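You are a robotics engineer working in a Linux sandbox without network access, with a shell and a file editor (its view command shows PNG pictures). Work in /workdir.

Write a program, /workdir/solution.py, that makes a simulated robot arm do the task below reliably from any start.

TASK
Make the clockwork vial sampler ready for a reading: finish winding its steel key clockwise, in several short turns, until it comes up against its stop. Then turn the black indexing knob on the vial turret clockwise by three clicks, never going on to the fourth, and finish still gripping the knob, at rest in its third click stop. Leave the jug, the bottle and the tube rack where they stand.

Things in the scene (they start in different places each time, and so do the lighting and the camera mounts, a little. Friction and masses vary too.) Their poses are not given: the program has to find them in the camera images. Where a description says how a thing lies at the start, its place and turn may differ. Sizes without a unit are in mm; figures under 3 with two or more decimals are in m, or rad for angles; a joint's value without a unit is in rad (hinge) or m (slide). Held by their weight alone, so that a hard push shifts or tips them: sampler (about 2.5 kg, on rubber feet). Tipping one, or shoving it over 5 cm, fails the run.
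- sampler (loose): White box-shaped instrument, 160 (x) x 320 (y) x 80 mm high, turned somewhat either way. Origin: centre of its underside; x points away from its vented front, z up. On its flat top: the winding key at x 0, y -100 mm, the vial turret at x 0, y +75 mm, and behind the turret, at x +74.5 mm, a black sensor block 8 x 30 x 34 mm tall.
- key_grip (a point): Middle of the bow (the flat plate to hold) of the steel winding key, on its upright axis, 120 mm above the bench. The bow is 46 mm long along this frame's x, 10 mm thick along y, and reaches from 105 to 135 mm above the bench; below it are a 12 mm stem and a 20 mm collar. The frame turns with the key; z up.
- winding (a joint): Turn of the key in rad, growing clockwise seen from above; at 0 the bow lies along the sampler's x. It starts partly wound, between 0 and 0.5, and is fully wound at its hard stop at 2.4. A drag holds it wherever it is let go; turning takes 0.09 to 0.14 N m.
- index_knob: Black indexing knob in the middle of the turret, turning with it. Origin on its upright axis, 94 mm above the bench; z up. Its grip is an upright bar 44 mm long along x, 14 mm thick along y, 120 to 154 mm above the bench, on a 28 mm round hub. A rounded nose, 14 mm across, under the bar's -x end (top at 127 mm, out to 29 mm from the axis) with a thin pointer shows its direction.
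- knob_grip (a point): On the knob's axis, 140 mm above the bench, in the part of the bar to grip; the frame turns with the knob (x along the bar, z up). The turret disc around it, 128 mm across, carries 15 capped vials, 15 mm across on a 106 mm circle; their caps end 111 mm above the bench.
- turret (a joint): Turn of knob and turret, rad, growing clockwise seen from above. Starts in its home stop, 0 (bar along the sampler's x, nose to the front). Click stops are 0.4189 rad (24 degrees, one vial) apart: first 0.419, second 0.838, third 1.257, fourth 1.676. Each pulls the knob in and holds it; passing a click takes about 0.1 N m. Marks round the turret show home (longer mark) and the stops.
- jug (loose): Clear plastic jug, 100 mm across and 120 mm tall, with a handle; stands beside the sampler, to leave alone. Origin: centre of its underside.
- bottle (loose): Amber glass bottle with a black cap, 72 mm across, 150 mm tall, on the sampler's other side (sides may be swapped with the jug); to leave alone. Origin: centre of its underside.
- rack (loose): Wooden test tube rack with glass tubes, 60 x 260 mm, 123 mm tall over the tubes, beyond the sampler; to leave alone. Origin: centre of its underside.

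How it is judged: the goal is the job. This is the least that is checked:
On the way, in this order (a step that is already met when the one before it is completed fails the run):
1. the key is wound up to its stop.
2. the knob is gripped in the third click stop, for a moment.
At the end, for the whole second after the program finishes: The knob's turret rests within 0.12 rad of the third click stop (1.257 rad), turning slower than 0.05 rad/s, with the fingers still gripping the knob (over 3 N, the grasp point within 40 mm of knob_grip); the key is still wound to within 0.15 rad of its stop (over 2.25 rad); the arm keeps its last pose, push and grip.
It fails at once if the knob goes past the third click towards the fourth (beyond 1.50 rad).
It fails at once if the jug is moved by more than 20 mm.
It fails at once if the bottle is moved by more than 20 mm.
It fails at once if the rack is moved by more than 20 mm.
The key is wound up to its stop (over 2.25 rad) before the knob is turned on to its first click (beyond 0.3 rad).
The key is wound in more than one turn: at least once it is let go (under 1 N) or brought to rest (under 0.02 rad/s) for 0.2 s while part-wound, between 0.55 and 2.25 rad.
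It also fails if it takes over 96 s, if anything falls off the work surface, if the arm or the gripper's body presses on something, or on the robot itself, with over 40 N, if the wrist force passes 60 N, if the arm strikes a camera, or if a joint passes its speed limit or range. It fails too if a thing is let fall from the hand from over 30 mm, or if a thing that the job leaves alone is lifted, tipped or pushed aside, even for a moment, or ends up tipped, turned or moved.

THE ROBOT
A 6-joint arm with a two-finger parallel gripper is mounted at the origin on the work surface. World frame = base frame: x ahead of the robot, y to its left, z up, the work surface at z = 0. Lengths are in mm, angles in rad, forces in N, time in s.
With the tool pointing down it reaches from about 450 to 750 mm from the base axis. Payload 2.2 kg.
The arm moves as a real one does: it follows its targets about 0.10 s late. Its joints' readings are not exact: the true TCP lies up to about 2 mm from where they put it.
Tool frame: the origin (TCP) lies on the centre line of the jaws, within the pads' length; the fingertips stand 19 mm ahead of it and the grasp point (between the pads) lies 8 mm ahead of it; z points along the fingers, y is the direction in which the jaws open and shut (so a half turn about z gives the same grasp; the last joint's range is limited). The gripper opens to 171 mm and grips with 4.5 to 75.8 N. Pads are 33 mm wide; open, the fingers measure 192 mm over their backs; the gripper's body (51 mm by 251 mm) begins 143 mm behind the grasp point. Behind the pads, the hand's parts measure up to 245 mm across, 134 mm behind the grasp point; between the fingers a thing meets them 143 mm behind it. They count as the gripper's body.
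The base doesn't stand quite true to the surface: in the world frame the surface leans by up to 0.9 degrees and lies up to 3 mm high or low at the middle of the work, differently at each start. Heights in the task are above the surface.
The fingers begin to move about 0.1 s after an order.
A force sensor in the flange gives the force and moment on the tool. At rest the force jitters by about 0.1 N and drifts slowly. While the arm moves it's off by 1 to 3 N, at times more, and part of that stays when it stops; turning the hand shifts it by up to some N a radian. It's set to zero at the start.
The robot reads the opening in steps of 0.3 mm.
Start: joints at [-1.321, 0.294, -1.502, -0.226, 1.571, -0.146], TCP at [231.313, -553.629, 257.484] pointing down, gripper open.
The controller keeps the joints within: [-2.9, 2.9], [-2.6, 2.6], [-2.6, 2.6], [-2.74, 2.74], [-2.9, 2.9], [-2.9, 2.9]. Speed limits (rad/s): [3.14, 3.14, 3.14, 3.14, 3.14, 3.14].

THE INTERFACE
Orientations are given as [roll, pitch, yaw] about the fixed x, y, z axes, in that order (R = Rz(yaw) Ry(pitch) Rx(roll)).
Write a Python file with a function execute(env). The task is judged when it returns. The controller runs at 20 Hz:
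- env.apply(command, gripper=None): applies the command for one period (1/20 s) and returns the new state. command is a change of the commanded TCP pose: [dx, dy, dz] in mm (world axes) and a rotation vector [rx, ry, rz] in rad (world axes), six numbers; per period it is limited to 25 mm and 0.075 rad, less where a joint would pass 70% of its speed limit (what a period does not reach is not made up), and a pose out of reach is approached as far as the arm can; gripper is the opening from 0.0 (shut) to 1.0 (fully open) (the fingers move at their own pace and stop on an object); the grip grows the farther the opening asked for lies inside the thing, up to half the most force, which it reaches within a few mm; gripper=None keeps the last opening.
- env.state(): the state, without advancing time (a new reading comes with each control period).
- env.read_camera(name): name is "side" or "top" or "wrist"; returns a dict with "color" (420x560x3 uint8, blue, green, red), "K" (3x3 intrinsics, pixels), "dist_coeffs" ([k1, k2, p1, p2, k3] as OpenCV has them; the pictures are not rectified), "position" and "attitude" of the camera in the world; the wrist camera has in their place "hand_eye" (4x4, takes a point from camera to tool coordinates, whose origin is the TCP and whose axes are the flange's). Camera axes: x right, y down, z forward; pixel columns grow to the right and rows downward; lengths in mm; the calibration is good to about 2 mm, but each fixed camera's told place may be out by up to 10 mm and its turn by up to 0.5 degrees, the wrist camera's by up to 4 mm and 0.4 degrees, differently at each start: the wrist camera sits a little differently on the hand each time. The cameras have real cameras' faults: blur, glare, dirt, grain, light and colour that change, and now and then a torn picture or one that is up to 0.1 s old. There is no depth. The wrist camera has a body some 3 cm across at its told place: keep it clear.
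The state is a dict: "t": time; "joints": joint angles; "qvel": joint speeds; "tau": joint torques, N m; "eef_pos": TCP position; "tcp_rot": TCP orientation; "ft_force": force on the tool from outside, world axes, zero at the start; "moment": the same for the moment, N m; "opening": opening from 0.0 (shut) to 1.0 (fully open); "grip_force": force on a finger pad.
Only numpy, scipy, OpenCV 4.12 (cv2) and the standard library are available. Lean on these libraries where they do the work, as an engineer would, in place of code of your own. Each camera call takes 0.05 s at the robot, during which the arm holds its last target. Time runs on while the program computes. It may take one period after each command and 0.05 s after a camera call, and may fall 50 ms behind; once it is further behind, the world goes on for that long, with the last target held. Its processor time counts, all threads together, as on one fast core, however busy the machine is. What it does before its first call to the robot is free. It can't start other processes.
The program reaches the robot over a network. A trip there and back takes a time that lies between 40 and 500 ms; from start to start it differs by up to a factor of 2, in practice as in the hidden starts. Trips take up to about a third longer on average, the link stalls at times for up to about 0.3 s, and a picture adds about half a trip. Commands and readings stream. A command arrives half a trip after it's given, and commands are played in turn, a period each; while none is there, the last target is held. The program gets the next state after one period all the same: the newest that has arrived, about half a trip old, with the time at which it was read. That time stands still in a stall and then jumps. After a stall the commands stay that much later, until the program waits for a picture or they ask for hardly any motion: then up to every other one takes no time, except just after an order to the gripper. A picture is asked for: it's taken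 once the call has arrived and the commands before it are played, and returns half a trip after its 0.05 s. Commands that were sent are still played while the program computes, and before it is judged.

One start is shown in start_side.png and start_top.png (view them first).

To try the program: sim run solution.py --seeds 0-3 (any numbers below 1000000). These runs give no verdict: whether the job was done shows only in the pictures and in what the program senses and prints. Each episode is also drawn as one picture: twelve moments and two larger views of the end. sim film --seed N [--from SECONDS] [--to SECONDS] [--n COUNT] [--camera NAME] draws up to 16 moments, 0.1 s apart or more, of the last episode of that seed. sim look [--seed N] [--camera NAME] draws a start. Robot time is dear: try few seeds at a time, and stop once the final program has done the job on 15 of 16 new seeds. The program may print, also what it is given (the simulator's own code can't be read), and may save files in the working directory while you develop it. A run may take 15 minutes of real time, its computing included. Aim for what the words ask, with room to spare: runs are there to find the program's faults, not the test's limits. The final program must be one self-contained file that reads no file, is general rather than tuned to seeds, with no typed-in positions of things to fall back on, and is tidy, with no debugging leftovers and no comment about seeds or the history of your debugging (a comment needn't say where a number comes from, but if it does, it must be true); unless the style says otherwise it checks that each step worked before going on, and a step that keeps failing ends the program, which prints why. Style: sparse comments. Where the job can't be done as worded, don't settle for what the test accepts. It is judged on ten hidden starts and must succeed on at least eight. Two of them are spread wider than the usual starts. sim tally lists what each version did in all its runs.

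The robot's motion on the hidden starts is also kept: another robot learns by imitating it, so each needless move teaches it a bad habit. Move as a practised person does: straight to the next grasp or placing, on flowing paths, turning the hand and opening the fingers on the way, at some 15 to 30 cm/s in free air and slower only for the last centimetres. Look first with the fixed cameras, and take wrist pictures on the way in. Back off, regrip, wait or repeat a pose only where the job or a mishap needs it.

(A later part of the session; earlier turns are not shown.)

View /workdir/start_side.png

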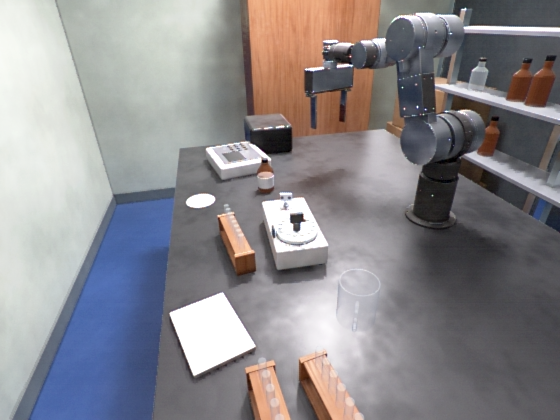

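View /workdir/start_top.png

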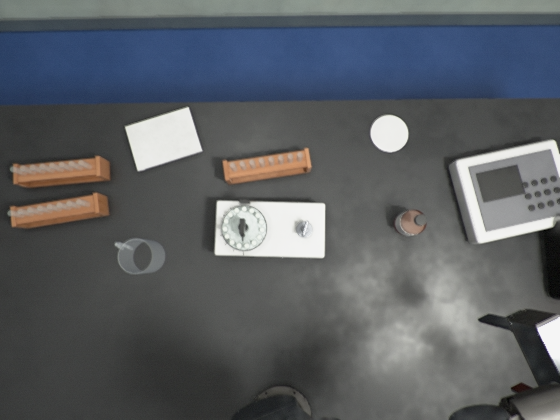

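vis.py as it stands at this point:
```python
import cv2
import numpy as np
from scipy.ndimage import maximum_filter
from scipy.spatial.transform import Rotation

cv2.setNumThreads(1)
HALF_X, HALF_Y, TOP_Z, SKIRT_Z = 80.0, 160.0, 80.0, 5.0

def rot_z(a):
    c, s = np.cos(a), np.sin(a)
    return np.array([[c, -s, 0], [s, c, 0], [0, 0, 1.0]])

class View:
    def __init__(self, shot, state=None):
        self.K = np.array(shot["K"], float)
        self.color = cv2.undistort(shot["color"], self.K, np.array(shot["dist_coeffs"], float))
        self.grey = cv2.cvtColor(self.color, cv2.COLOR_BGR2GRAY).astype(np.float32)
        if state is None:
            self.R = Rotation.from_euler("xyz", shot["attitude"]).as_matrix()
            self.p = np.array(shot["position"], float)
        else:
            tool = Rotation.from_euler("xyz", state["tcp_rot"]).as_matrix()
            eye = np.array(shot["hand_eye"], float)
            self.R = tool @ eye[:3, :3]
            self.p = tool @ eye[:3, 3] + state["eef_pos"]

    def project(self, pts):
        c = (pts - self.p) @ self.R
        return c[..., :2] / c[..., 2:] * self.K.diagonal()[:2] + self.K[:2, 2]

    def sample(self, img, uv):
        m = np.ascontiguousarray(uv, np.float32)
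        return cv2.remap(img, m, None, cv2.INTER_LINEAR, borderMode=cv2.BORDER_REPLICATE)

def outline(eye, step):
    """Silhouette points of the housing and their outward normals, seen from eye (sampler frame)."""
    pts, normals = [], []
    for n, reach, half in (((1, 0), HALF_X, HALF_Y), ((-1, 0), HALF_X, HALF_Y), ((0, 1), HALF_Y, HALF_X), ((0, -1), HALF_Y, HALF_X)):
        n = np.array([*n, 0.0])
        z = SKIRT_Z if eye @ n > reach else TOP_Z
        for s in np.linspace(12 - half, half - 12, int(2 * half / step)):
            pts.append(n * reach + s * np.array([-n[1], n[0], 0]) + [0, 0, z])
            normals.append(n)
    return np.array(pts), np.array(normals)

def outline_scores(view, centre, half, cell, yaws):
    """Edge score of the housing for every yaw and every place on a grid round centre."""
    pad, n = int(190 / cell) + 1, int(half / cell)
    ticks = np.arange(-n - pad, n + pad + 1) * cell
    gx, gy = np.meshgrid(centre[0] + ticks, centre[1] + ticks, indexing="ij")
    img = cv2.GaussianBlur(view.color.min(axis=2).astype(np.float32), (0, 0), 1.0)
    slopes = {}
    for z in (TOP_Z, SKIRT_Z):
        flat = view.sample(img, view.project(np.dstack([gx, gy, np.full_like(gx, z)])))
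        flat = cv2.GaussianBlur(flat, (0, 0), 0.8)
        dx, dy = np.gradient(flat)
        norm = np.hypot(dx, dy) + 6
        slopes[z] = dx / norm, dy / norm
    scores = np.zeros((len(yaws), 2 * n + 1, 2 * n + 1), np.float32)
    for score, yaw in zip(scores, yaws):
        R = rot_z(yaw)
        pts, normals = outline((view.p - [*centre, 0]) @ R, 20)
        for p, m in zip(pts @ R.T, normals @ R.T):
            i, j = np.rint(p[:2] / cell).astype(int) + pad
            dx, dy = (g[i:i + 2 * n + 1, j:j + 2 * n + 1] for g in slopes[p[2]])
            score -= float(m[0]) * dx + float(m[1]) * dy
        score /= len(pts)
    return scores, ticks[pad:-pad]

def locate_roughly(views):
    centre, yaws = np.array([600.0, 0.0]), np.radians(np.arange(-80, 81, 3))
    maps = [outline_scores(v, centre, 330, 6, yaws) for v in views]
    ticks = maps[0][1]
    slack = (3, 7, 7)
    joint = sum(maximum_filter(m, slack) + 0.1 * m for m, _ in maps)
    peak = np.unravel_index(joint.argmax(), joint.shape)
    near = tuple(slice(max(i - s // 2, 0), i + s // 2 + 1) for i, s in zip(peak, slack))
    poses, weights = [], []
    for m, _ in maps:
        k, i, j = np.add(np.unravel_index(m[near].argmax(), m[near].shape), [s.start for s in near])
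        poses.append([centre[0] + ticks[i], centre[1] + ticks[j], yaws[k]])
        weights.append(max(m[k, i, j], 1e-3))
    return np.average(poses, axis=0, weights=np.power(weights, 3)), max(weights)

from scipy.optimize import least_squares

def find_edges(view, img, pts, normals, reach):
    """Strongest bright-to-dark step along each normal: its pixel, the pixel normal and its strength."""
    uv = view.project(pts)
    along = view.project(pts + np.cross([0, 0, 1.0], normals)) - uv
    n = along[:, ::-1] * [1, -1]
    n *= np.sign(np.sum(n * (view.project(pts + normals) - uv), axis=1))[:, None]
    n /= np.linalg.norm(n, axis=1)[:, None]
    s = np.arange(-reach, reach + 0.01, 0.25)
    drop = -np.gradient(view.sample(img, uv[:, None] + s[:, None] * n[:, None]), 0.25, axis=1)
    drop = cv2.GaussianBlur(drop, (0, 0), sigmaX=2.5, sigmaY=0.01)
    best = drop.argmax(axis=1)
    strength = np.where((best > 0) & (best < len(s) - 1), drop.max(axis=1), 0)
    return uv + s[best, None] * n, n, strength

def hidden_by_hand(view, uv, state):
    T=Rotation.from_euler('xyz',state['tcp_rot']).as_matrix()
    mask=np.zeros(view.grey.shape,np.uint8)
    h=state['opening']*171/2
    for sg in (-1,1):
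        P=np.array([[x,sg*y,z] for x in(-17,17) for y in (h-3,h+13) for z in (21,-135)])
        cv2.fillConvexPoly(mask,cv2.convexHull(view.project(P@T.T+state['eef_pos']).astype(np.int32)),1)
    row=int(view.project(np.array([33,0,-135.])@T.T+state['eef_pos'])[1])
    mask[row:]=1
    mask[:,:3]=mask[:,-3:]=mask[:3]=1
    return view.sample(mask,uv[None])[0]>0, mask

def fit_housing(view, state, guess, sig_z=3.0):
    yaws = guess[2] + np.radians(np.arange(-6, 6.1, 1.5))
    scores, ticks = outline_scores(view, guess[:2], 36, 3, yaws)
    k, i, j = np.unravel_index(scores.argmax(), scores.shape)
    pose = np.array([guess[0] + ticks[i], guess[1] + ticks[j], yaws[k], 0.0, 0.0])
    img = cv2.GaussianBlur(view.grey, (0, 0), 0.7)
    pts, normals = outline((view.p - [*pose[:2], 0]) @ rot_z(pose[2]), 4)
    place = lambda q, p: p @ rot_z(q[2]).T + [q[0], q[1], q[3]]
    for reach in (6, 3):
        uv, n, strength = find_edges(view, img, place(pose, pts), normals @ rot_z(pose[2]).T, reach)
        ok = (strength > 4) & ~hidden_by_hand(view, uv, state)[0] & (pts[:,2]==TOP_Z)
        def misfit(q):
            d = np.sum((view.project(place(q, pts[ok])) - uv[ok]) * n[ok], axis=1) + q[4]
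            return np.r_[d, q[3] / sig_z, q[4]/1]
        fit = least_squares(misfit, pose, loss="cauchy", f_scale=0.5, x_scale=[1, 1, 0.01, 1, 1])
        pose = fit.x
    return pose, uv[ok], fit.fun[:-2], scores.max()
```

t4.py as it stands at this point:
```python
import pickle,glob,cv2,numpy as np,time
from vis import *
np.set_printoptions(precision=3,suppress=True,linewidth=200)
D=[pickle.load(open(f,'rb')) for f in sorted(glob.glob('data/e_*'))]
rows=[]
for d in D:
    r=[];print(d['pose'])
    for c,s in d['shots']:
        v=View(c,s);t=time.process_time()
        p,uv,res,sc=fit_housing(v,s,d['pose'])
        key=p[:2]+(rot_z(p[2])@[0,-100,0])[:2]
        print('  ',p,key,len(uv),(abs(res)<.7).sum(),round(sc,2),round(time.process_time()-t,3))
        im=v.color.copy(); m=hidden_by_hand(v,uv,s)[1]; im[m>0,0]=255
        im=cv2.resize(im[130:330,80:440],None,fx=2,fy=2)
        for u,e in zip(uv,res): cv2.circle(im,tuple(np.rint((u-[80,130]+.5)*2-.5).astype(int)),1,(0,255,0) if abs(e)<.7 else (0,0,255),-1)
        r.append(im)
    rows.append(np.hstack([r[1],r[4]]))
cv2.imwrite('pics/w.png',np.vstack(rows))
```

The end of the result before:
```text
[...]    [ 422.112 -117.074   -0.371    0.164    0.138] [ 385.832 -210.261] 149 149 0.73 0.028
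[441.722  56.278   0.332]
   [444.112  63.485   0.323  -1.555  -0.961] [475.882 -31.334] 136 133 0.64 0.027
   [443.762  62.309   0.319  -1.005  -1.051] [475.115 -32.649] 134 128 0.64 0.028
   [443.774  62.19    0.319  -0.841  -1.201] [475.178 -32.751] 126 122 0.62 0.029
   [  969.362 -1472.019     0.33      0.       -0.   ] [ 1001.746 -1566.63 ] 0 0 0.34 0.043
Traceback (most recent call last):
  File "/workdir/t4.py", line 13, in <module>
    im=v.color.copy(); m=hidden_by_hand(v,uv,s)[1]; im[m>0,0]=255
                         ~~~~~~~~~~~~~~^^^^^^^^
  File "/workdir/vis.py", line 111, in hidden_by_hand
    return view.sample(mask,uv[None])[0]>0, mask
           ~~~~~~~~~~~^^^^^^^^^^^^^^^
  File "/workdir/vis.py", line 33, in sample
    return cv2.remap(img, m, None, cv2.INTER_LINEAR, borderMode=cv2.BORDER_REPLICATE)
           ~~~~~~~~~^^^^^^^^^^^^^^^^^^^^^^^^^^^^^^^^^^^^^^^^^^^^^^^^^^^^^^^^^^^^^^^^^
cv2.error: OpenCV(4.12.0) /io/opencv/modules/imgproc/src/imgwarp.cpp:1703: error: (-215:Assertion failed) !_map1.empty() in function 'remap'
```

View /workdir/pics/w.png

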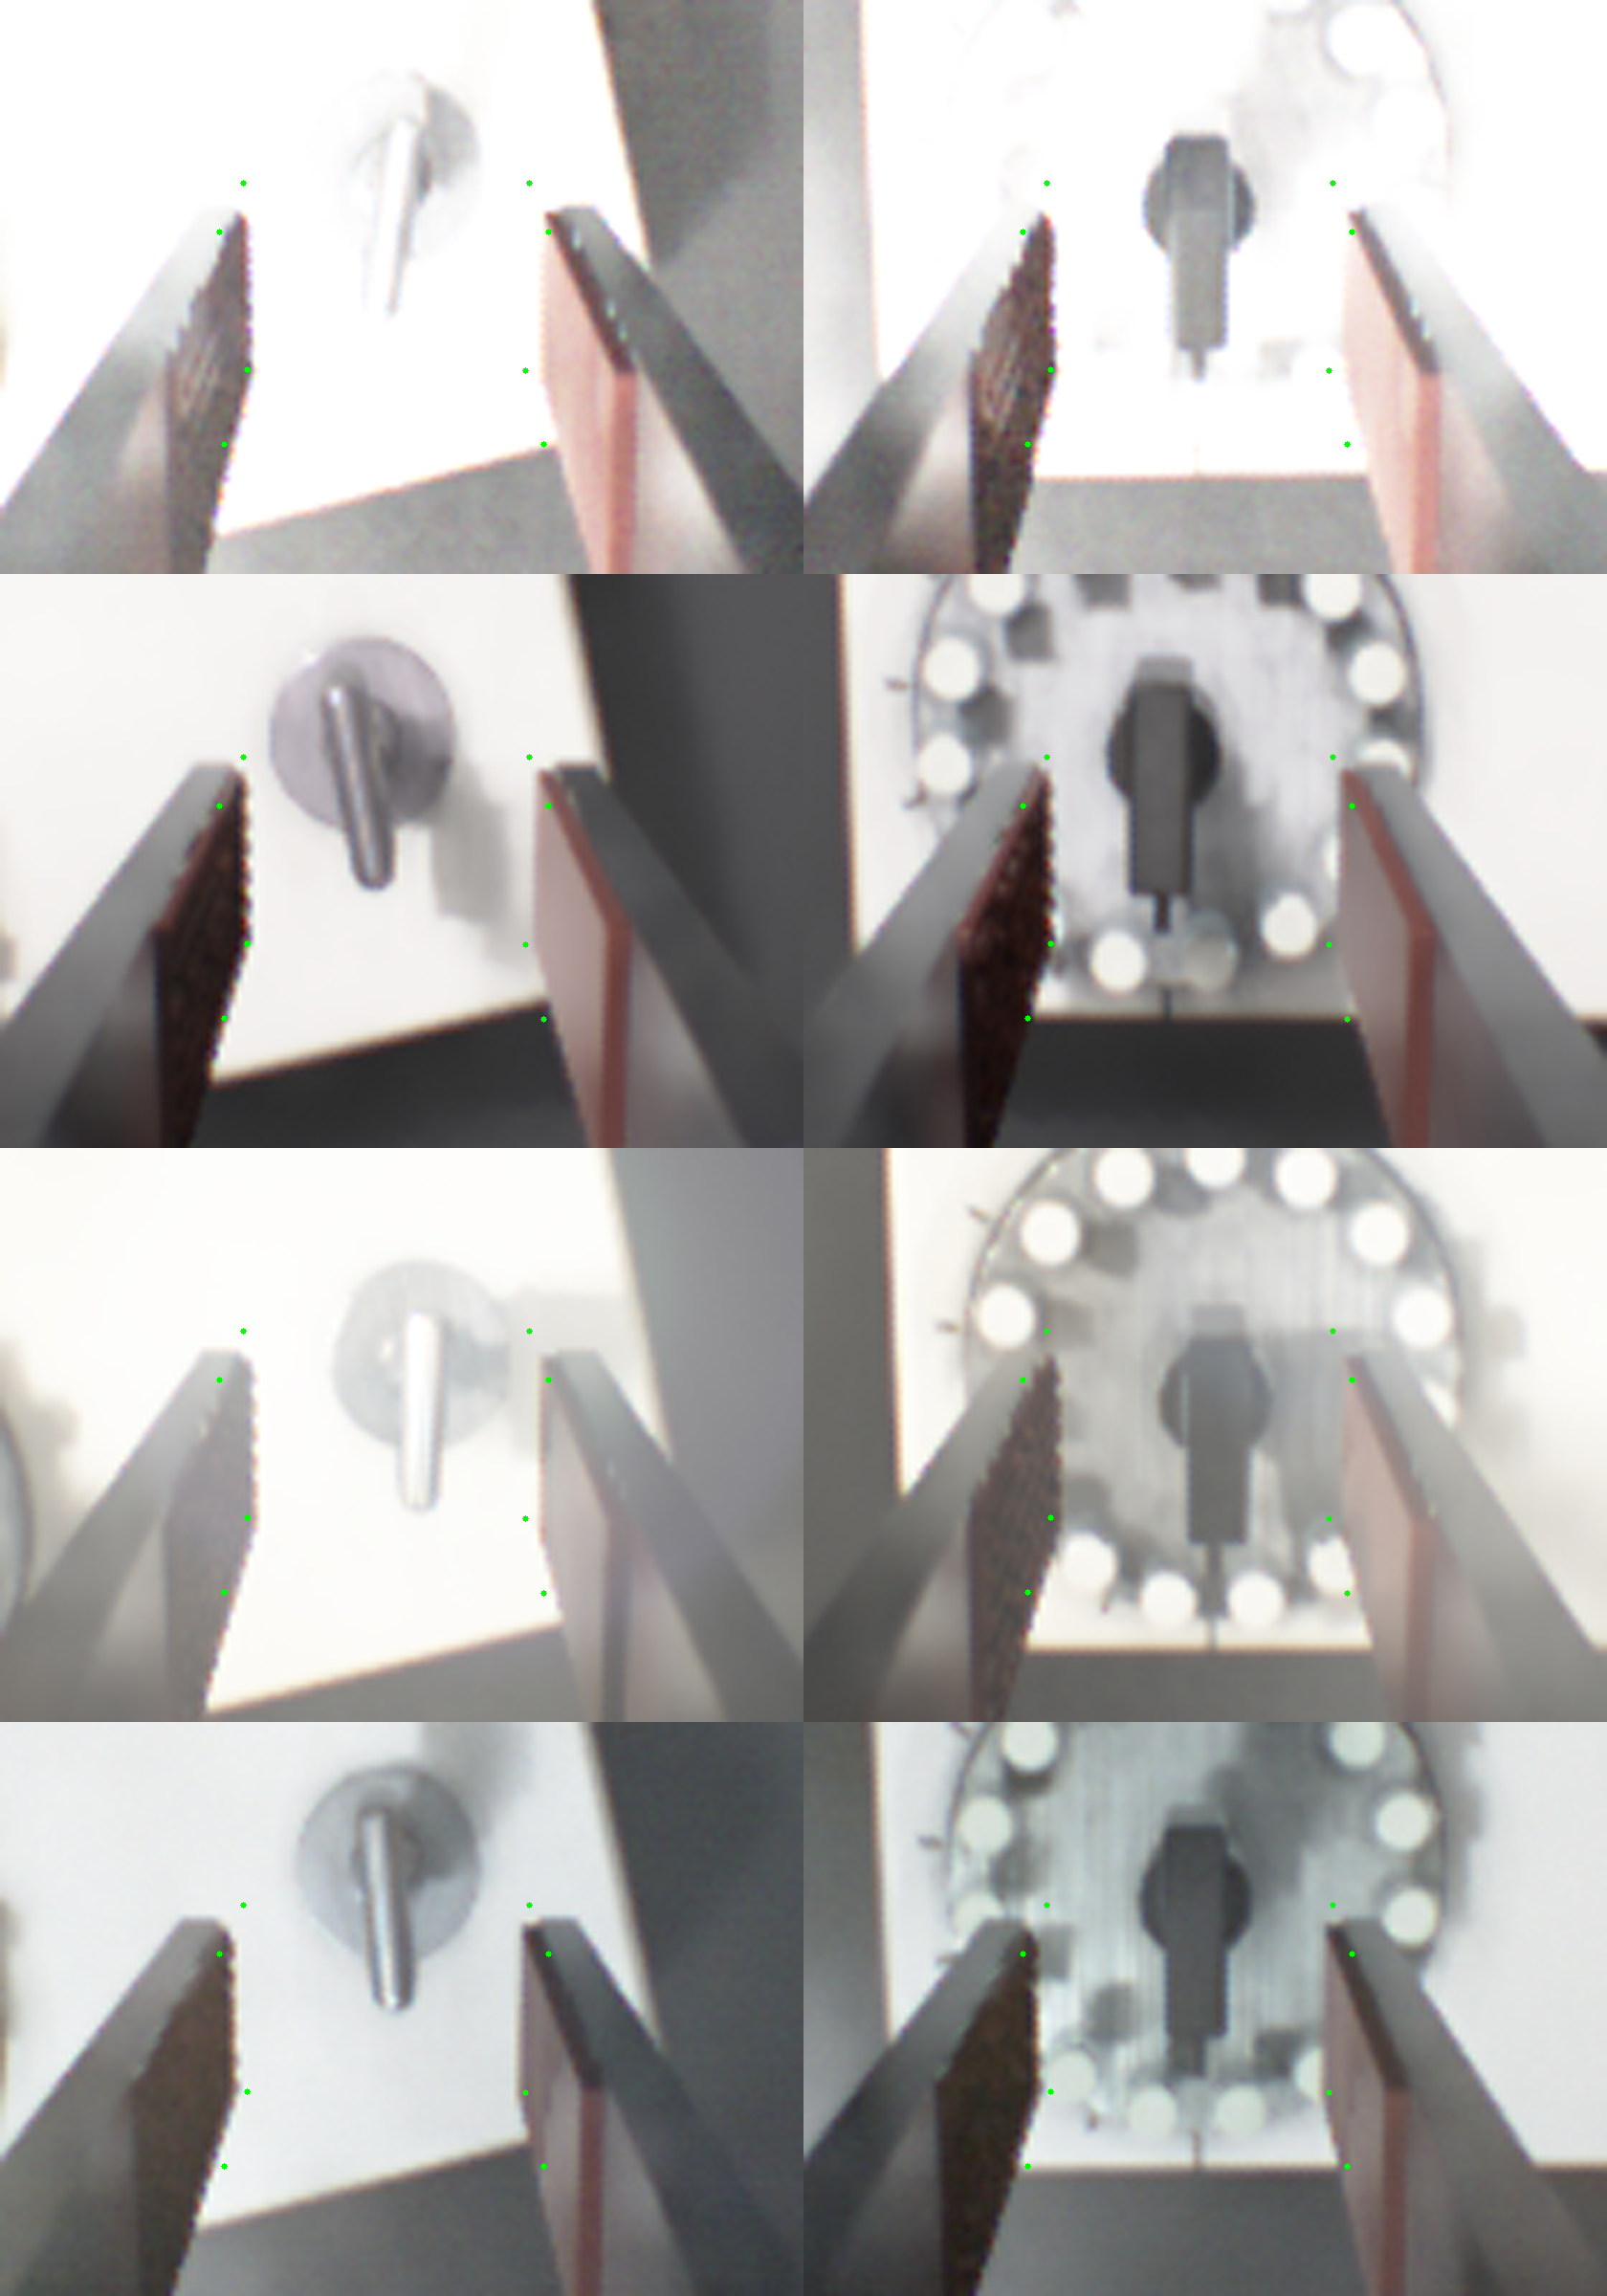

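```bash
cd /workdir; python3 - <<'E'
s=open('vis.py').read()
s=s.replace(" & (pts[:,2]==TOP_Z)"," & (pts[:,2]==TOP_Z)")
s=s.replace("return np.r_[d, q[3] / sig_z, q[4]/1]","return np.r_[d, q[3] / sig_z, q[4]/1, (q[:2]-pose[:2])/30]").replace("fit.fun[:-2]","fit.fun[:-4]")
s=s.replace("z = SKIRT_Z if eye @ n > reach else TOP_Z","z = SKIRT_Z if eye @ n > reach else TOP_Z")
s+='''
def fingers(view,state):
    T=Rotation.from_euler('xyz',state['tcp_rot']).as_matrix()
    h=state['opening']*171/2
    img = cv2.GaussianBlur(view.grey, (0, 0), 0.7)
    out=[]
    for sg in (1,-1):
        P=np.array([[x,sg*h,19] for x in np.linspace(-10,6,9)])@T.T+state['eef_pos']
        N=np.tile(T[:,1]*sg,(9,1))
        uv,n,st=find_edges(view,img,P,N,7)
        out.append(np.median(np.sum((uv-view.project(P))*n,1))*sg)
        P=np.array([[12,sg*(h+y),19] for y in np.linspace(2,6,5)])@T.T+state['eef_pos']
        N=np.tile(-T[:,0],(5,1))
        uv,n,st=find_edges(view,img,P,N,7)
        out.append(-np.median(np.sum((uv-view.project(P))*n,1)))
    return np.array(out)[[0,2,1,3]]
'''
open('vis.py','w').write(s)
s=open('t4.py').read()
s=s.replace("round(time.process_time()-t,3))","fingers(v,s))")
s=s.replace("m=hidden_by_hand(v,uv,s)[1]","m=hidden_by_hand(v,np.zeros((1,2)),s)[1]")
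open('t4.py','w').write(s)
E
python3 t4.py
```

View /workdir/pics/w.png

```text
[ 423.263 -114.      -0.378]
   [ 421.619 -114.824   -0.371    0.643    0.968] [ 385.373 -208.025] 120 118 0.63 [ 3.    0.5  -0.25 -7.  ]
   [ 421.213 -115.611   -0.372    0.539    1.022] [ 384.858 -208.768] 122 120 0.62 [ 2.75  0.75 -0.25 -7.  ]
   [ 421.105 -115.566   -0.373    0.445    1.203] [ 384.702 -208.705] 118 114 0.59 [ 3.   0.5 -0.5 -7. ]
   [ 423.832 -115.152   -0.37     0.369    0.479] [ 387.709 -208.4  ] 52 52 0.33 [ 3.   -0.25 -0.75 -7.  ]
   [ 422.105 -117.073   -0.371    0.126    0.145] [ 385.82  -210.258] 149 149 0.73 [ 2.5   0.75 -0.25 -5.25]
[441.722  56.278   0.332]
   [444.113  63.481   0.323  -1.544  -0.963] [475.883 -31.338] 136 133 0.64 [ 1.25 -0.    2.5   3.25]
   [443.763  62.308   0.319  -1.003  -1.051] [475.116 -32.649] 134 128 0.64 [1.25 0.25 2.5  3.25]
   [443.786  62.173   0.319  -0.827  -1.213] [475.179 -32.772] 126 122 0.62 [1.25 0.25 2.5  3.25]
   [439.869  68.661   0.323  -0.349  -0.786] [471.591 -26.174] 44 43 0.34 [ 1.75 -0.    2.25  3.  ]
   [442.131  62.404   0.321  -6.131  -0.216] [473.7   -32.482] 193 184 0.75 [1.5  0.25 2.5  2.75]
[476.379 -13.241   0.07 ]
   [464.408 -22.551   0.067  -0.612  -1.047] [ 471.095 -122.327] 48 48 0.56 [2.  1.5 0.5 1. ]
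   [464.45  -23.427   0.065  -0.644  -0.999] [ 470.972 -123.214] 48 48 0.56 [2.  1.5 0.5 1. ]
   [464.444 -23.226   0.066  -0.781  -1.122] [ 471.006 -123.01 ] 46 46 0.57 [2.  1.5 0.5 1. ]
   [464.827 -16.358   0.068  -0.345  -0.881] [ 471.635 -116.127] 51 51 0.43 [2.25 1.25 0.25 1.  ]
   [464.387 -22.283   0.062  -0.3    -1.423] [ 470.573 -122.091] 64 64 0.73 [5.5  1.75 0.75 2.25]
[582.      9.456   0.15 ]
   [585.648   5.852   0.161  -0.926  -0.427] [601.704 -92.851] 132 127 0.69 [-1.25 -2.25  2.25  0.75]
   [584.704   4.834   0.158  -0.942  -0.457] [600.425 -93.923] 131 125 0.69 [-1.25 -2.    2.25  0.5 ]
   [584.684   4.854   0.159  -1.386  -0.264] [600.501 -93.887] 120 115 0.64 [-1.25 -2.25  2.25  0.5 ]
   [587.796   6.418   0.158  -0.352  -0.709] [603.575 -92.329] 49 49 0.37 [-1.   -2.    2.25  0.75]
   [584.032   3.574   0.159  -3.204  -0.014] [599.913 -95.157] 202 200 0.73 [ 3.5  -2.25  2.25  0.5 ]
```

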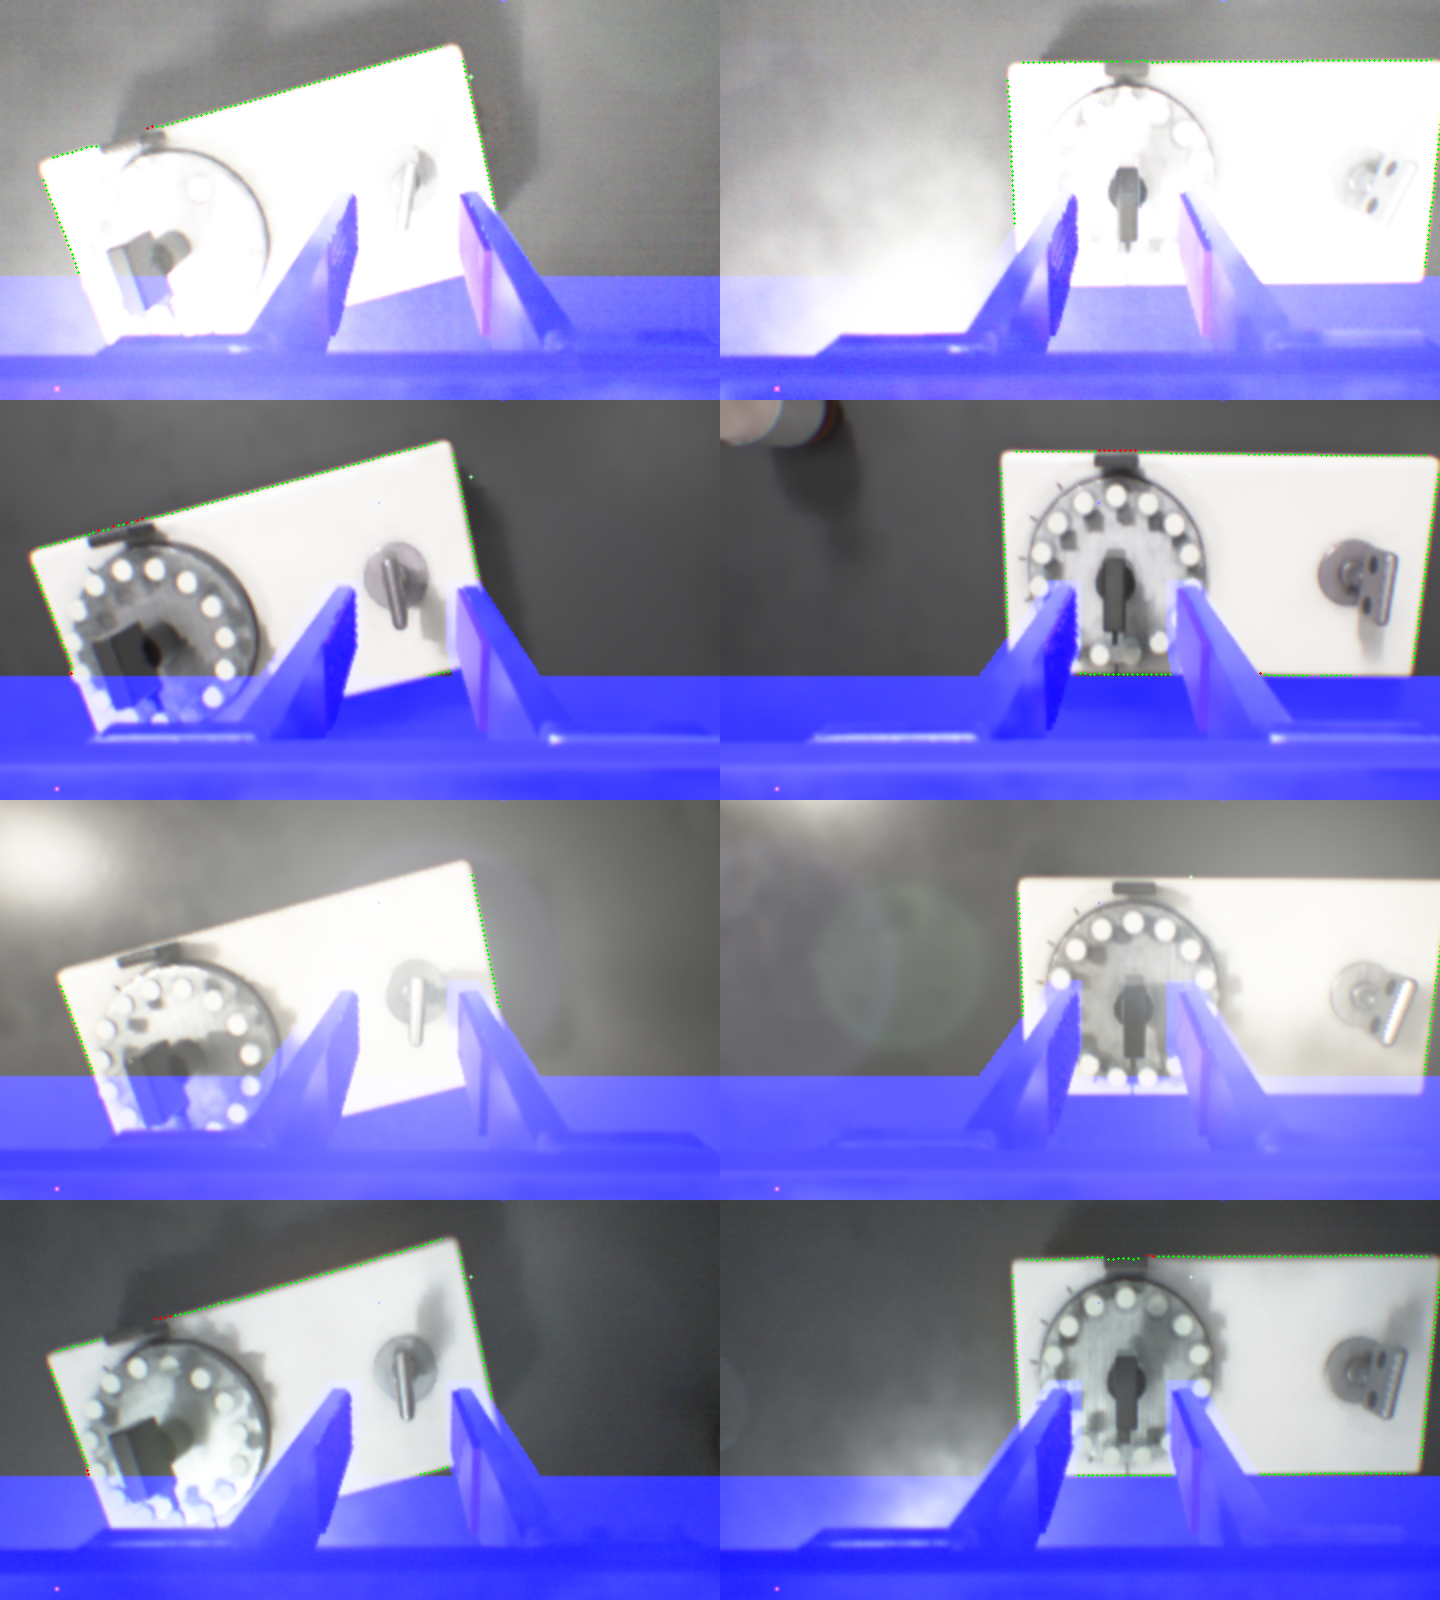

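```bash
cd /workdir; cat > solution.py <<'E'
"""Wind the sampler's key up to its stop, then turn the turret knob on by three clicks."""
import cv2
import numpy as np
from scipy.ndimage import maximum_filter
from scipy.optimize import least_squares
from scipy.spatial.transform import Rotation

cv2.setNumThreads(1)

# Sampler, in its own frame (mm, rad).
HALF_X, HALF_Y, TOP_Z, SKIRT_Z = 80.0, 160.0, 80.0, 5.0
KEY_GRIP, KNOB_GRIP = np.array([0.0, -100.0, 123.0]), np.array([0.0, 75.0, 141.0])
BOW_TOP, BOW_THICK, BAR_THICK = 133.0, 10.0, 14.0
WINDING_STOP, CLICK = 2.4, 0.4189

# Robot (mm, rad, s).
DT, STROKE, GRASP_AHEAD, TIP_AHEAD, WRIST_RANGE = 0.05, 171.0, 8.0, 19.0, 2.87
JAW_GAP, HOVER_Z = 48.0, 195.0
SPEED, TURN_RATE = 270.0, 1.35


class Failure(Exception):
    pass


def rot_z(angle):
    c, s = np.cos(angle), np.sin(angle)
    return np.array([[c, -s, 0], [s, c, 0], [0, 0, 1.0]])


def to_world(pose, points):
    """pose is [x, y, z, yaw]."""
    return points @ rot_z(pose[3]).T + pose[:3]


def wrap(angle):
    return (angle + np.pi) % (2 * np.pi) - np.pi


def sample(image, uv):
    uv = np.ascontiguousarray(uv, np.float32)
    return cv2.remap(image, uv, None, cv2.INTER_LINEAR, borderMode=cv2.BORDER_REPLICATE)


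class View:
    def __init__(self, shot, R, p):
        self.K, self.R, self.p = np.array(shot["K"], float), R, p
        color = cv2.undistort(shot["color"], self.K, np.array(shot["dist_coeffs"], float))
        self.grey = cv2.GaussianBlur(cv2.cvtColor(color, cv2.COLOR_BGR2GRAY).astype(np.float32), (0, 0), 0.7)
        self.white = cv2.GaussianBlur(color.min(axis=2).astype(np.float32), (0, 0), 1.0)

    def project(self, points):
        c = (points - self.p) @ self.R
        return c[..., :2] / c[..., 2:] * self.K.diagonal()[:2] + self.K[:2, 2]

    def find_edges(self, points, normals, reach):
        """Strongest bright-to-dark step along each level normal: pixel, pixel normal, strength."""
        uv = self.project(points)
        n = (self.project(points + np.cross([0, 0, 1.0], normals)) - uv)[:, ::-1] * [1, -1]
        n *= np.sign(np.sum(n * (self.project(points + normals) - uv), axis=1, keepdims=True))
        n /= np.linalg.norm(n, axis=1, keepdims=True)
        s = np.arange(-reach, reach + 0.01, 0.25)
        drop = -np.gradient(sample(self.grey, uv[:, None] + s[:, None] * n[:, None]), 0.25, axis=1)
        drop = cv2.GaussianBlur(drop, (0, 1), 2.5)
        best = drop.argmax(axis=1)
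        strength = np.where((best > 0) & (best < len(s) - 1), drop.max(axis=1), 0)
        return uv + s[best, None] * n, n, strength


class FixedView(View):
    def __init__(self, shot):
        R = Rotation.from_euler("xyz", shot["attitude"]).as_matrix()
        super().__init__(shot, R, np.array(shot["position"], float))


class WristView(View):
    def __init__(self, shot, state):
        self.tool = Rotation.from_euler("xyz", state["tcp_rot"]).as_matrix()
        self.tcp, self.half_gap = np.array(state["eef_pos"]), state["opening"] * STROKE / 2
        eye = np.array(shot["hand_eye"], float)
        super().__init__(shot, self.tool @ eye[:3, :3], self.from_tool(eye[:3, 3]))

    def from_tool(self, points):
        return np.asarray(points) @ self.tool.T + self.tcp

    def mount_error(self):
        """Sideways error of the camera mount (mm along tool y), from where the pad tips appear."""
        shifts = []
        for side in (1, -1):
            tip = self.from_tool([[x, side * self.half_gap, TIP_AHEAD] for x in np.linspace(-10, 6, 9)])
            uv, n, strength = self.find_edges(tip, np.tile(side * self.tool[:, 1], (len(tip), 1)), 8)
            if np.median(strength) < 4:
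                return None
            mm_per_pixel = (tip[0] - self.p) @ self.R[:, 2] / self.K[0, 0]
            shifts.append(side * mm_per_pixel * np.median(np.sum((uv - self.project(tip)) * n, axis=1)))
        return -np.mean(shifts) if np.ptp(shifts) < 4.5 else None

    def unobstructed(self, uv):
        free = np.zeros(self.grey.shape, np.uint8)
        body_row = int(self.project(self.from_tool([28.0, 0, -135]))[1])
        free[3:body_row, 3:-3] = 1
        for side in (1, -1):
            finger = [[x, side * (self.half_gap + y), z] for x in (-18, 18) for y in (-4, 14) for z in (22, -135)]
            cv2.fillConvexPoly(free, cv2.convexHull(self.project(self.from_tool(finger)).astype(np.int32)), 0)
        return sample(free, uv[None])[0] > 0


def outline(view, pose, step):
    """Silhouette points of the housing as the view sees it, and their outward normals (sampler frame)."""
    eye = (view.p - pose[:3]) @ rot_z(pose[3])
    points, normals = [], []
    for nx, ny in ((1, 0), (-1, 0), (0, 1), (0, -1)):
        reach, half = (HALF_X, HALF_Y) if nx else (HALF_Y, HALF_X)
        z = SKIRT_Z if eye[0] * nx + eye[1] * ny > reach else TOP_Z
        for s in np.linspace(12 - half, half - 12, int(2 * half / step)):
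            points.append([nx * reach - ny * s, ny * reach + nx * s, z])
            normals.append([nx, ny, 0.0])
    return np.array(points), np.array(normals)


class OutlineSearch:
    """Scores the housing's outline on a grid of yaws and places round a centre."""

    def __init__(self, view, centre, half, cell, yaws):
        pad, n = int(np.hypot(HALF_X, HALF_Y) / cell) + 2, int(half / cell)
        ticks = np.arange(-n - pad, n + pad + 1) * cell
        gx, gy = np.meshgrid(centre[0] + ticks, centre[1] + ticks, indexing="ij")
        slopes = {}
        for z in (TOP_Z, SKIRT_Z):
            plan = sample(view.white, view.project(np.dstack([gx, gy, np.full_like(gx, z)])))
            dx, dy = np.gradient(cv2.GaussianBlur(plan, (0, 0), 0.8))
            norm = np.hypot(dx, dy) + 6
            slopes[z] = dx / norm, dy / norm
        self.centre, self.ticks, self.yaws = centre, ticks[pad:-pad], yaws
        self.scores = np.zeros((len(yaws), 2 * n + 1, 2 * n + 1), np.float32)
        for score, yaw in zip(self.scores, yaws):
            points, normals = outline(view, np.array([*centre, 0, yaw]), 20)
            for p, m in zip(points @ rot_z(yaw).T, normals @ rot_z(yaw).T):
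                i, j = np.rint(p[:2] / cell).astype(int) + pad
                dx, dy = (g[i:i + 2 * n + 1, j:j + 2 * n + 1] for g in slopes[p[2]])
                score -= float(m[0]) * dx + float(m[1]) * dy
            score /= len(points)

    def best(self, where=True):
        k, i, j = np.unravel_index(np.where(where, self.scores, -1).argmax(), self.scores.shape)
        pose = np.array([self.centre[0] + self.ticks[i], self.centre[1] + self.ticks[j], 0, self.yaws[k]])
        return pose, self.scores[k, i, j]


def locate_roughly(views):
    """Search the arm's reach in the fixed views, which may disagree by their calibration errors."""
    searches = [OutlineSearch(v, (550.0, 0.0), 330, 6, np.radians(np.arange(-81, 82, 3))) for v in views]
    slack = (3, 7, 7)
    joint = sum(maximum_filter(s.scores, slack) + 0.1 * s.scores for s in searches)
    near = maximum_filter(joint == joint.max(), slack)
    poses, scores = zip(*(s.best(near) for s in searches))
    if max(scores) < 0.45:
        return None
    return np.average(poses, axis=0, weights=np.maximum(scores, 0.01) ** 3)


def fit_housing(view, guess):
    yaws = guess[3] + np.radians(np.arange(-6, 6.1, 1.5))
    start, _ = OutlineSearch(view, guess[:2], 36, 3, yaws).best()
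    points, normals = outline(view, start, 4)
    fit = np.r_[start, 0.0]  # the last term is the bloom of the white edge, in pixels
    for reach in (6, 3):
        uv, n, strength = view.find_edges(to_world(fit, points), normals @ rot_z(fit[3]).T, reach)
        seen = view.unobstructed(uv)
        used = seen & (strength > 3)

        def misfit(q):
            gaps = np.sum((view.project(to_world(q, points)) - uv) * n, axis=1) + q[4]
            return np.r_[gaps * used, (q[:3] - start[:3]) / [30, 30, 3], q[4]]

        result = least_squares(misfit, fit, loss="cauchy", f_scale=0.5, x_scale=[1, 1, 1, 0.01, 1])
        fit = result.x
    good = used & (np.abs(result.fun[:len(used)]) < 0.8)
    per_axis = np.abs(normals[good, :2]).sum(axis=0)
    print('fit', fit.round(3), good.sum(), seen.sum(), per_axis)
    return fit[:4] if good.sum() > 0.55 * seen.sum() and per_axis.min() >= 12 else None


def read_winding(view, sampler):
    """The winding at which a strip laid over the bow shows the sharpest lengthwise edges."""
    centre = to_world(sampler, np.array([*KEY_GRIP[:2], BOW_TOP]))
    along, across = np.meshgrid(np.arange(-19, 19.1), np.arange(-8, 8.1, 0.5), indexing="ij")
    strip = np.dstack([along, across, 0 * along])
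    windings = np.arange(-0.06, 0.57, 0.01)
    sharpness = []
    for winding in windings:
        slope = np.diff(sample(view.grey, view.project(to_world([*centre, sampler[3] - winding], strip))), axis=1)
        slope /= np.sqrt(np.abs(slope) + 1)
        sharpness.append(np.sum(slope.mean(axis=0) ** 2))
    return float(np.clip(windings[np.argmax(sharpness)], 0, 0.5))


def ease(duration, ramp):
    """Progress from 0 to 1, one value a period: steady speed between two smooth ramps."""
    t = (np.arange(max(int(np.ceil(duration / DT)), 1)) + 0.5) * DT
    edge = np.minimum(t, t[::-1]) / ramp
    speed = np.sin(np.minimum(edge, 1) * np.pi / 2) ** 2
    return np.cumsum(speed) / speed.sum()


class Arm:
    """Keeps the commanded pose [x, y, z, yaw] of the downward tool."""

    def __init__(self, env):
        self.env, self.state = env, env.state()
        self.pose = np.array([*self.state["eef_pos"], self.state["tcp_rot"][2]])

    def step(self, pose, gap=None):
        d = pose - self.pose
        self.pose = np.array(pose, float)
        self.state = self.env.apply([*d[:3], 0.0, 0.0, d[3]], None if gap is None else gap / STROKE)

    def hold(self, duration, gap=None):
        for _ in range(round(duration / DT)):
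            self.step(self.pose, gap)

    def move(self, goal, gap=None, speed=SPEED, rate=TURN_RATE, ramp=0.5):
        start, d = self.pose, goal - self.pose
        for u in ease(max(np.linalg.norm(d[:3]) / speed, abs(d[3]) / rate, ramp) + ramp, ramp):
            self.step(start + u * d, gap)

    def look(self):
        shot = self.env.read_camera("wrist")
        self.state = self.env.state()
        self.pose[:3] = self.state["eef_pos"]
        return WristView(shot, self.state)


def execute(env):
    arm = Arm(env)
    rough = locate_roughly([FixedView(env.read_camera(n)) for n in ("top", "side")])
    key = to_world(rough, KEY_GRIP)
    arm.move(np.array([*key[:2], HOVER_Z, rough[3] - 0.25]), JAW_GAP)
    arm.hold(0.2)
    view = arm.look()
    e = view.mount_error()
    view.p += e * view.tool[:, 1]
    sampler = fit_housing(view, rough)
    w = read_winding(view, sampler)
    print(e, w)
    key = to_world(sampler, KEY_GRIP + [0, 0, GRASP_AHEAD])
    arm.move(np.array([*key[:2], 175, sampler[3] - w]))
    arm.move(np.array([*key, sampler[3] - w]), speed=80)
    arm.hold(0.5)
    arm.hold(1.2, 0)
    for x in np.linspace(w, 2.4, 4)[1:]:
        arm.move(np.array([*key, sampler[3] - x]), rate=1.0, ramp=0.3)
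        arm.hold(0.8)
    arm.move(arm.pose - [0, 0, 0, 0.06], rate=0.06, ramp=0.1)
    arm.hold(0.6)
    arm.hold(0.6, JAW_GAP)
    arm.move(arm.pose + [0, 0, 60, 0])
    knob = to_world(sampler, KNOB_GRIP)
    arm.move(np.array([*knob[:2], HOVER_Z + 10, sampler[3]]))
    arm.hold(0.2)
    view = arm.look()
    view.p += e * view.tool[:, 1]
    sampler = fit_housing(view, sampler)
    knob = to_world(sampler, KNOB_GRIP + [0, 0, GRASP_AHEAD])
    arm.move(np.array([*knob, sampler[3]]), speed=80)
    arm.hold(0.5)
    arm.hold(1.2, 0)
    arm.move(arm.pose - [0, 0, 0, 3 * CLICK], rate=0.6, ramp=0.3)
    arm.hold(1)
E
cat > wrap.txt <<'E'

_execute = execute
def execute(env):
    import pickle, traceback
    class W:
        log=[]; shots=[]; cum=np.zeros(6)
        def apply(s,c,gripper=None):
            r=env.apply(c,gripper); s.cum=s.cum+c; s.log.append((s.cum,gripper,r)); return r
        def state(s): return env.state()
        def read_camera(s,n):
            r=env.read_camera(n); s.shots.append((n,r,env.state())); return r
    w=W(); s0=env.state()
    try: _execute(w)
    except Exception: traceback.print_exc(); print(traceback.format_exc())
    for n in ('wrist','side'): w.read_camera(n)
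    p=w.shots[0][1]['position']
    name=f'data/r_{int(p[0]*10)}_{int(p[1]*10)}.pkl'; print(name)
    pickle.dump(dict(log=w.log,shots=w.shots,s0=s0),open(name,'wb'))
E
cat > plot.py <<'E'
import pickle,sys,numpy as np,cv2
def panel(t,ys,lo,hi,name,W=900,H=150):
    im=np.full((H,W,3),255,np.uint8)
    X=lambda t_:(t_-t[0])/(t[-1]-t[0])*(W-1); Y=lambda y:(hi-y)/(hi-lo)*(H-1)
    for s in range(int(t[0])+1,int(t[-1])+1):
        cv2.line(im,(int(X(s)),0),(int(X(s)),H),(230,230,230)); cv2.putText(im,str(s),(int(X(s)),H-3),0,.3,(0,0,0))
    cv2.line(im,(0,int(Y(0))),(W,int(Y(0))),(150,150,150))
    for y,c in zip(ys,[(0,0,255),(0,160,0),(255,0,0),(0,0,0)]):
        cv2.polylines(im,[np.c_[X(t),Y(y)].astype(np.int32)],False,c,1,cv2.LINE_AA)
    cv2.putText(im,f'{name} [{lo},{hi}]',(3,12),0,.45,(0,0,0)); im[-1]=0; im[:,-1]=0
    return im
cols=[]
for f in sys.argv[1:]:
    d=pickle.load(open(f,'rb')); S=[l[2] for l in d['log']]; g=lambda k:np.array([s[k] for s in S]); t=g('t')
    yaw=np.unwrap(g('tcp_rot')[:,2]); P=g('eef_pos')
    v=np.linalg.norm(np.diff(np.array([l[0][:3] for l in d['log']]),axis=0,prepend=0*P[:1]),axis=1)*20
    cols.append(np.vstack([panel(t,g('ft_force').T,-30,30,f+' F'),panel(t,[g('moment')[:,2]],-.3,.7,'Mz'),panel(t,[g('grip_force'),g('opening')*171],0,60,'grip,gap'),panel(t,[yaw,v/100,P[:,2]/100],-3.2,3.2,'yaw, v/100, z/100')]))
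while len(cols)%2: cols.append(cols[0]*0)
cv2.imwrite('pics/plot.png',np.vstack([np.hstack(cols[i:i+2]) for i in range(0,len(cols),2)]))
E
cat solution.py wrap.txt > dev.py; sim run dev.py --seeds 0-3 | tee out.txt; python3 plot.py $(grep -o 'data/r_.*pkl' out.txt)
```

View /workdir/pics/plot.png

```text
seed 0: ran (5.62 s, 0.17 s of it while the program computed)
  peaks (forces smoothed over 0.04 s; joint_speed as a share of its limit): {'wrist_N': 1.59, 'joint_speed': 0.22}
  printed:
    Traceback (most recent call last):
      File "/workdir/dev.py", line 282, in execute
        try: _execute(w)
             ~~~~~~~~^^^
      File "/workdir/dev.py", line 242, in execute
        view.p += e * view.tool[:, 1]
                  ~~^~~~~~~~~~~~~~~~~
    TypeError: unsupported operand type(s) for *: 'NoneType' and 'float'
    Traceback (most recent call last):
      File "/workdir/dev.py", line 282, in execute
        try: _execute(w)
             ~~~~~~~~^^^
      File "/workdir/dev.py", line 242, in execute
        view.p += e * view.tool[:, 1]
                  ~~^~~~~~~~~~~~~~~~~
    TypeError: unsupported operand type(s) for *: 'NoneType' and 'float'
    
    data/r_4657_-144.pkl
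seed 1: ran (29.33 s, 0.17 s of it while the program computed)
  peaks (forces smoothed over 0.04 s; joint_speed as a share of its limit): {'wrist_N': 8.66, 'joint_speed': 0.38}
  printed:
    fit [ 5.85067e+02  2.75200e+00 -3.41000e-01  1.58000e-01 -4.79000e-01] 146 163 [85. 61.]
    1.71545236285721 0.16000000000000003
    fit [ 5.82039e+02  8.59000e-01 -2.55800e+00  1.47000e-01 -2.07000e-01] 187 199 [118.  69.]
    data/r_4586_90.pkl
seed 2: ran (28.15 s, 0.17 s of it while the program computed)
  peaks (forces smoothed over 0.04 s; joint_speed as a share of its limit): {'wrist_N': 10.02, 'joint_speed': 0.36}
  printed:
    fit [ 4.65364e+02 -2.12780e+01 -2.11000e+00  6.50000e-02 -6.21000e-01] 143 144 [90. 53.]
    -1.847382362666044 0.3000000000000001
    fit [ 4.62729e+02 -2.13340e+01 -3.72100e+00  6.00000e-02 -4.43000e-01] 195 200 [124.  71.]
    data/r_4546_98.pkl
seed 3: ran (6.12 s, 0.15 s of it while the program computed)
  peaks (forces smoothed over 0.04 s; joint_speed as a share of its limit): {'wrist_N': 1.47, 'joint_speed': 0.21}
  printed:
    Traceback (most recent call last):
      File "/workdir/dev.py", line 282, in execute
        try: _execute(w)
             ~~~~~~~~^^^
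      File "/workdir/dev.py", line 242, in execute
        view.p += e * view.tool[:, 1]
                  ~~^~~~~~~~~~~~~~~~~
    TypeError: unsupported operand type(s) for *: 'NoneType' and 'float'
    Traceback (most recent call last):
      File "/workdir/dev.py", line 282, in execute
        try: _execute(w)
             ~~~~~~~~^^^
      File "/workdir/dev.py", line 242, in execute
        view.p += e * view.tool[:, 1]
                  ~~^~~~~~~~~~~~~~~~~
    TypeError: unsupported operand type(s) for *: 'NoneType' and 'float'
    
    data/r_4516_10.pkl
seed 0 drawn, picture: /workdir/pics/film_22_0.png
seed 1 drawn, picture: /workdir/pics/film_22_1.png
seed 2 drawn, picture: /workdir/pics/film_22_2.png
seed 3 drawn, picture: /workdir/pics/film_22_3.png
4 run
```

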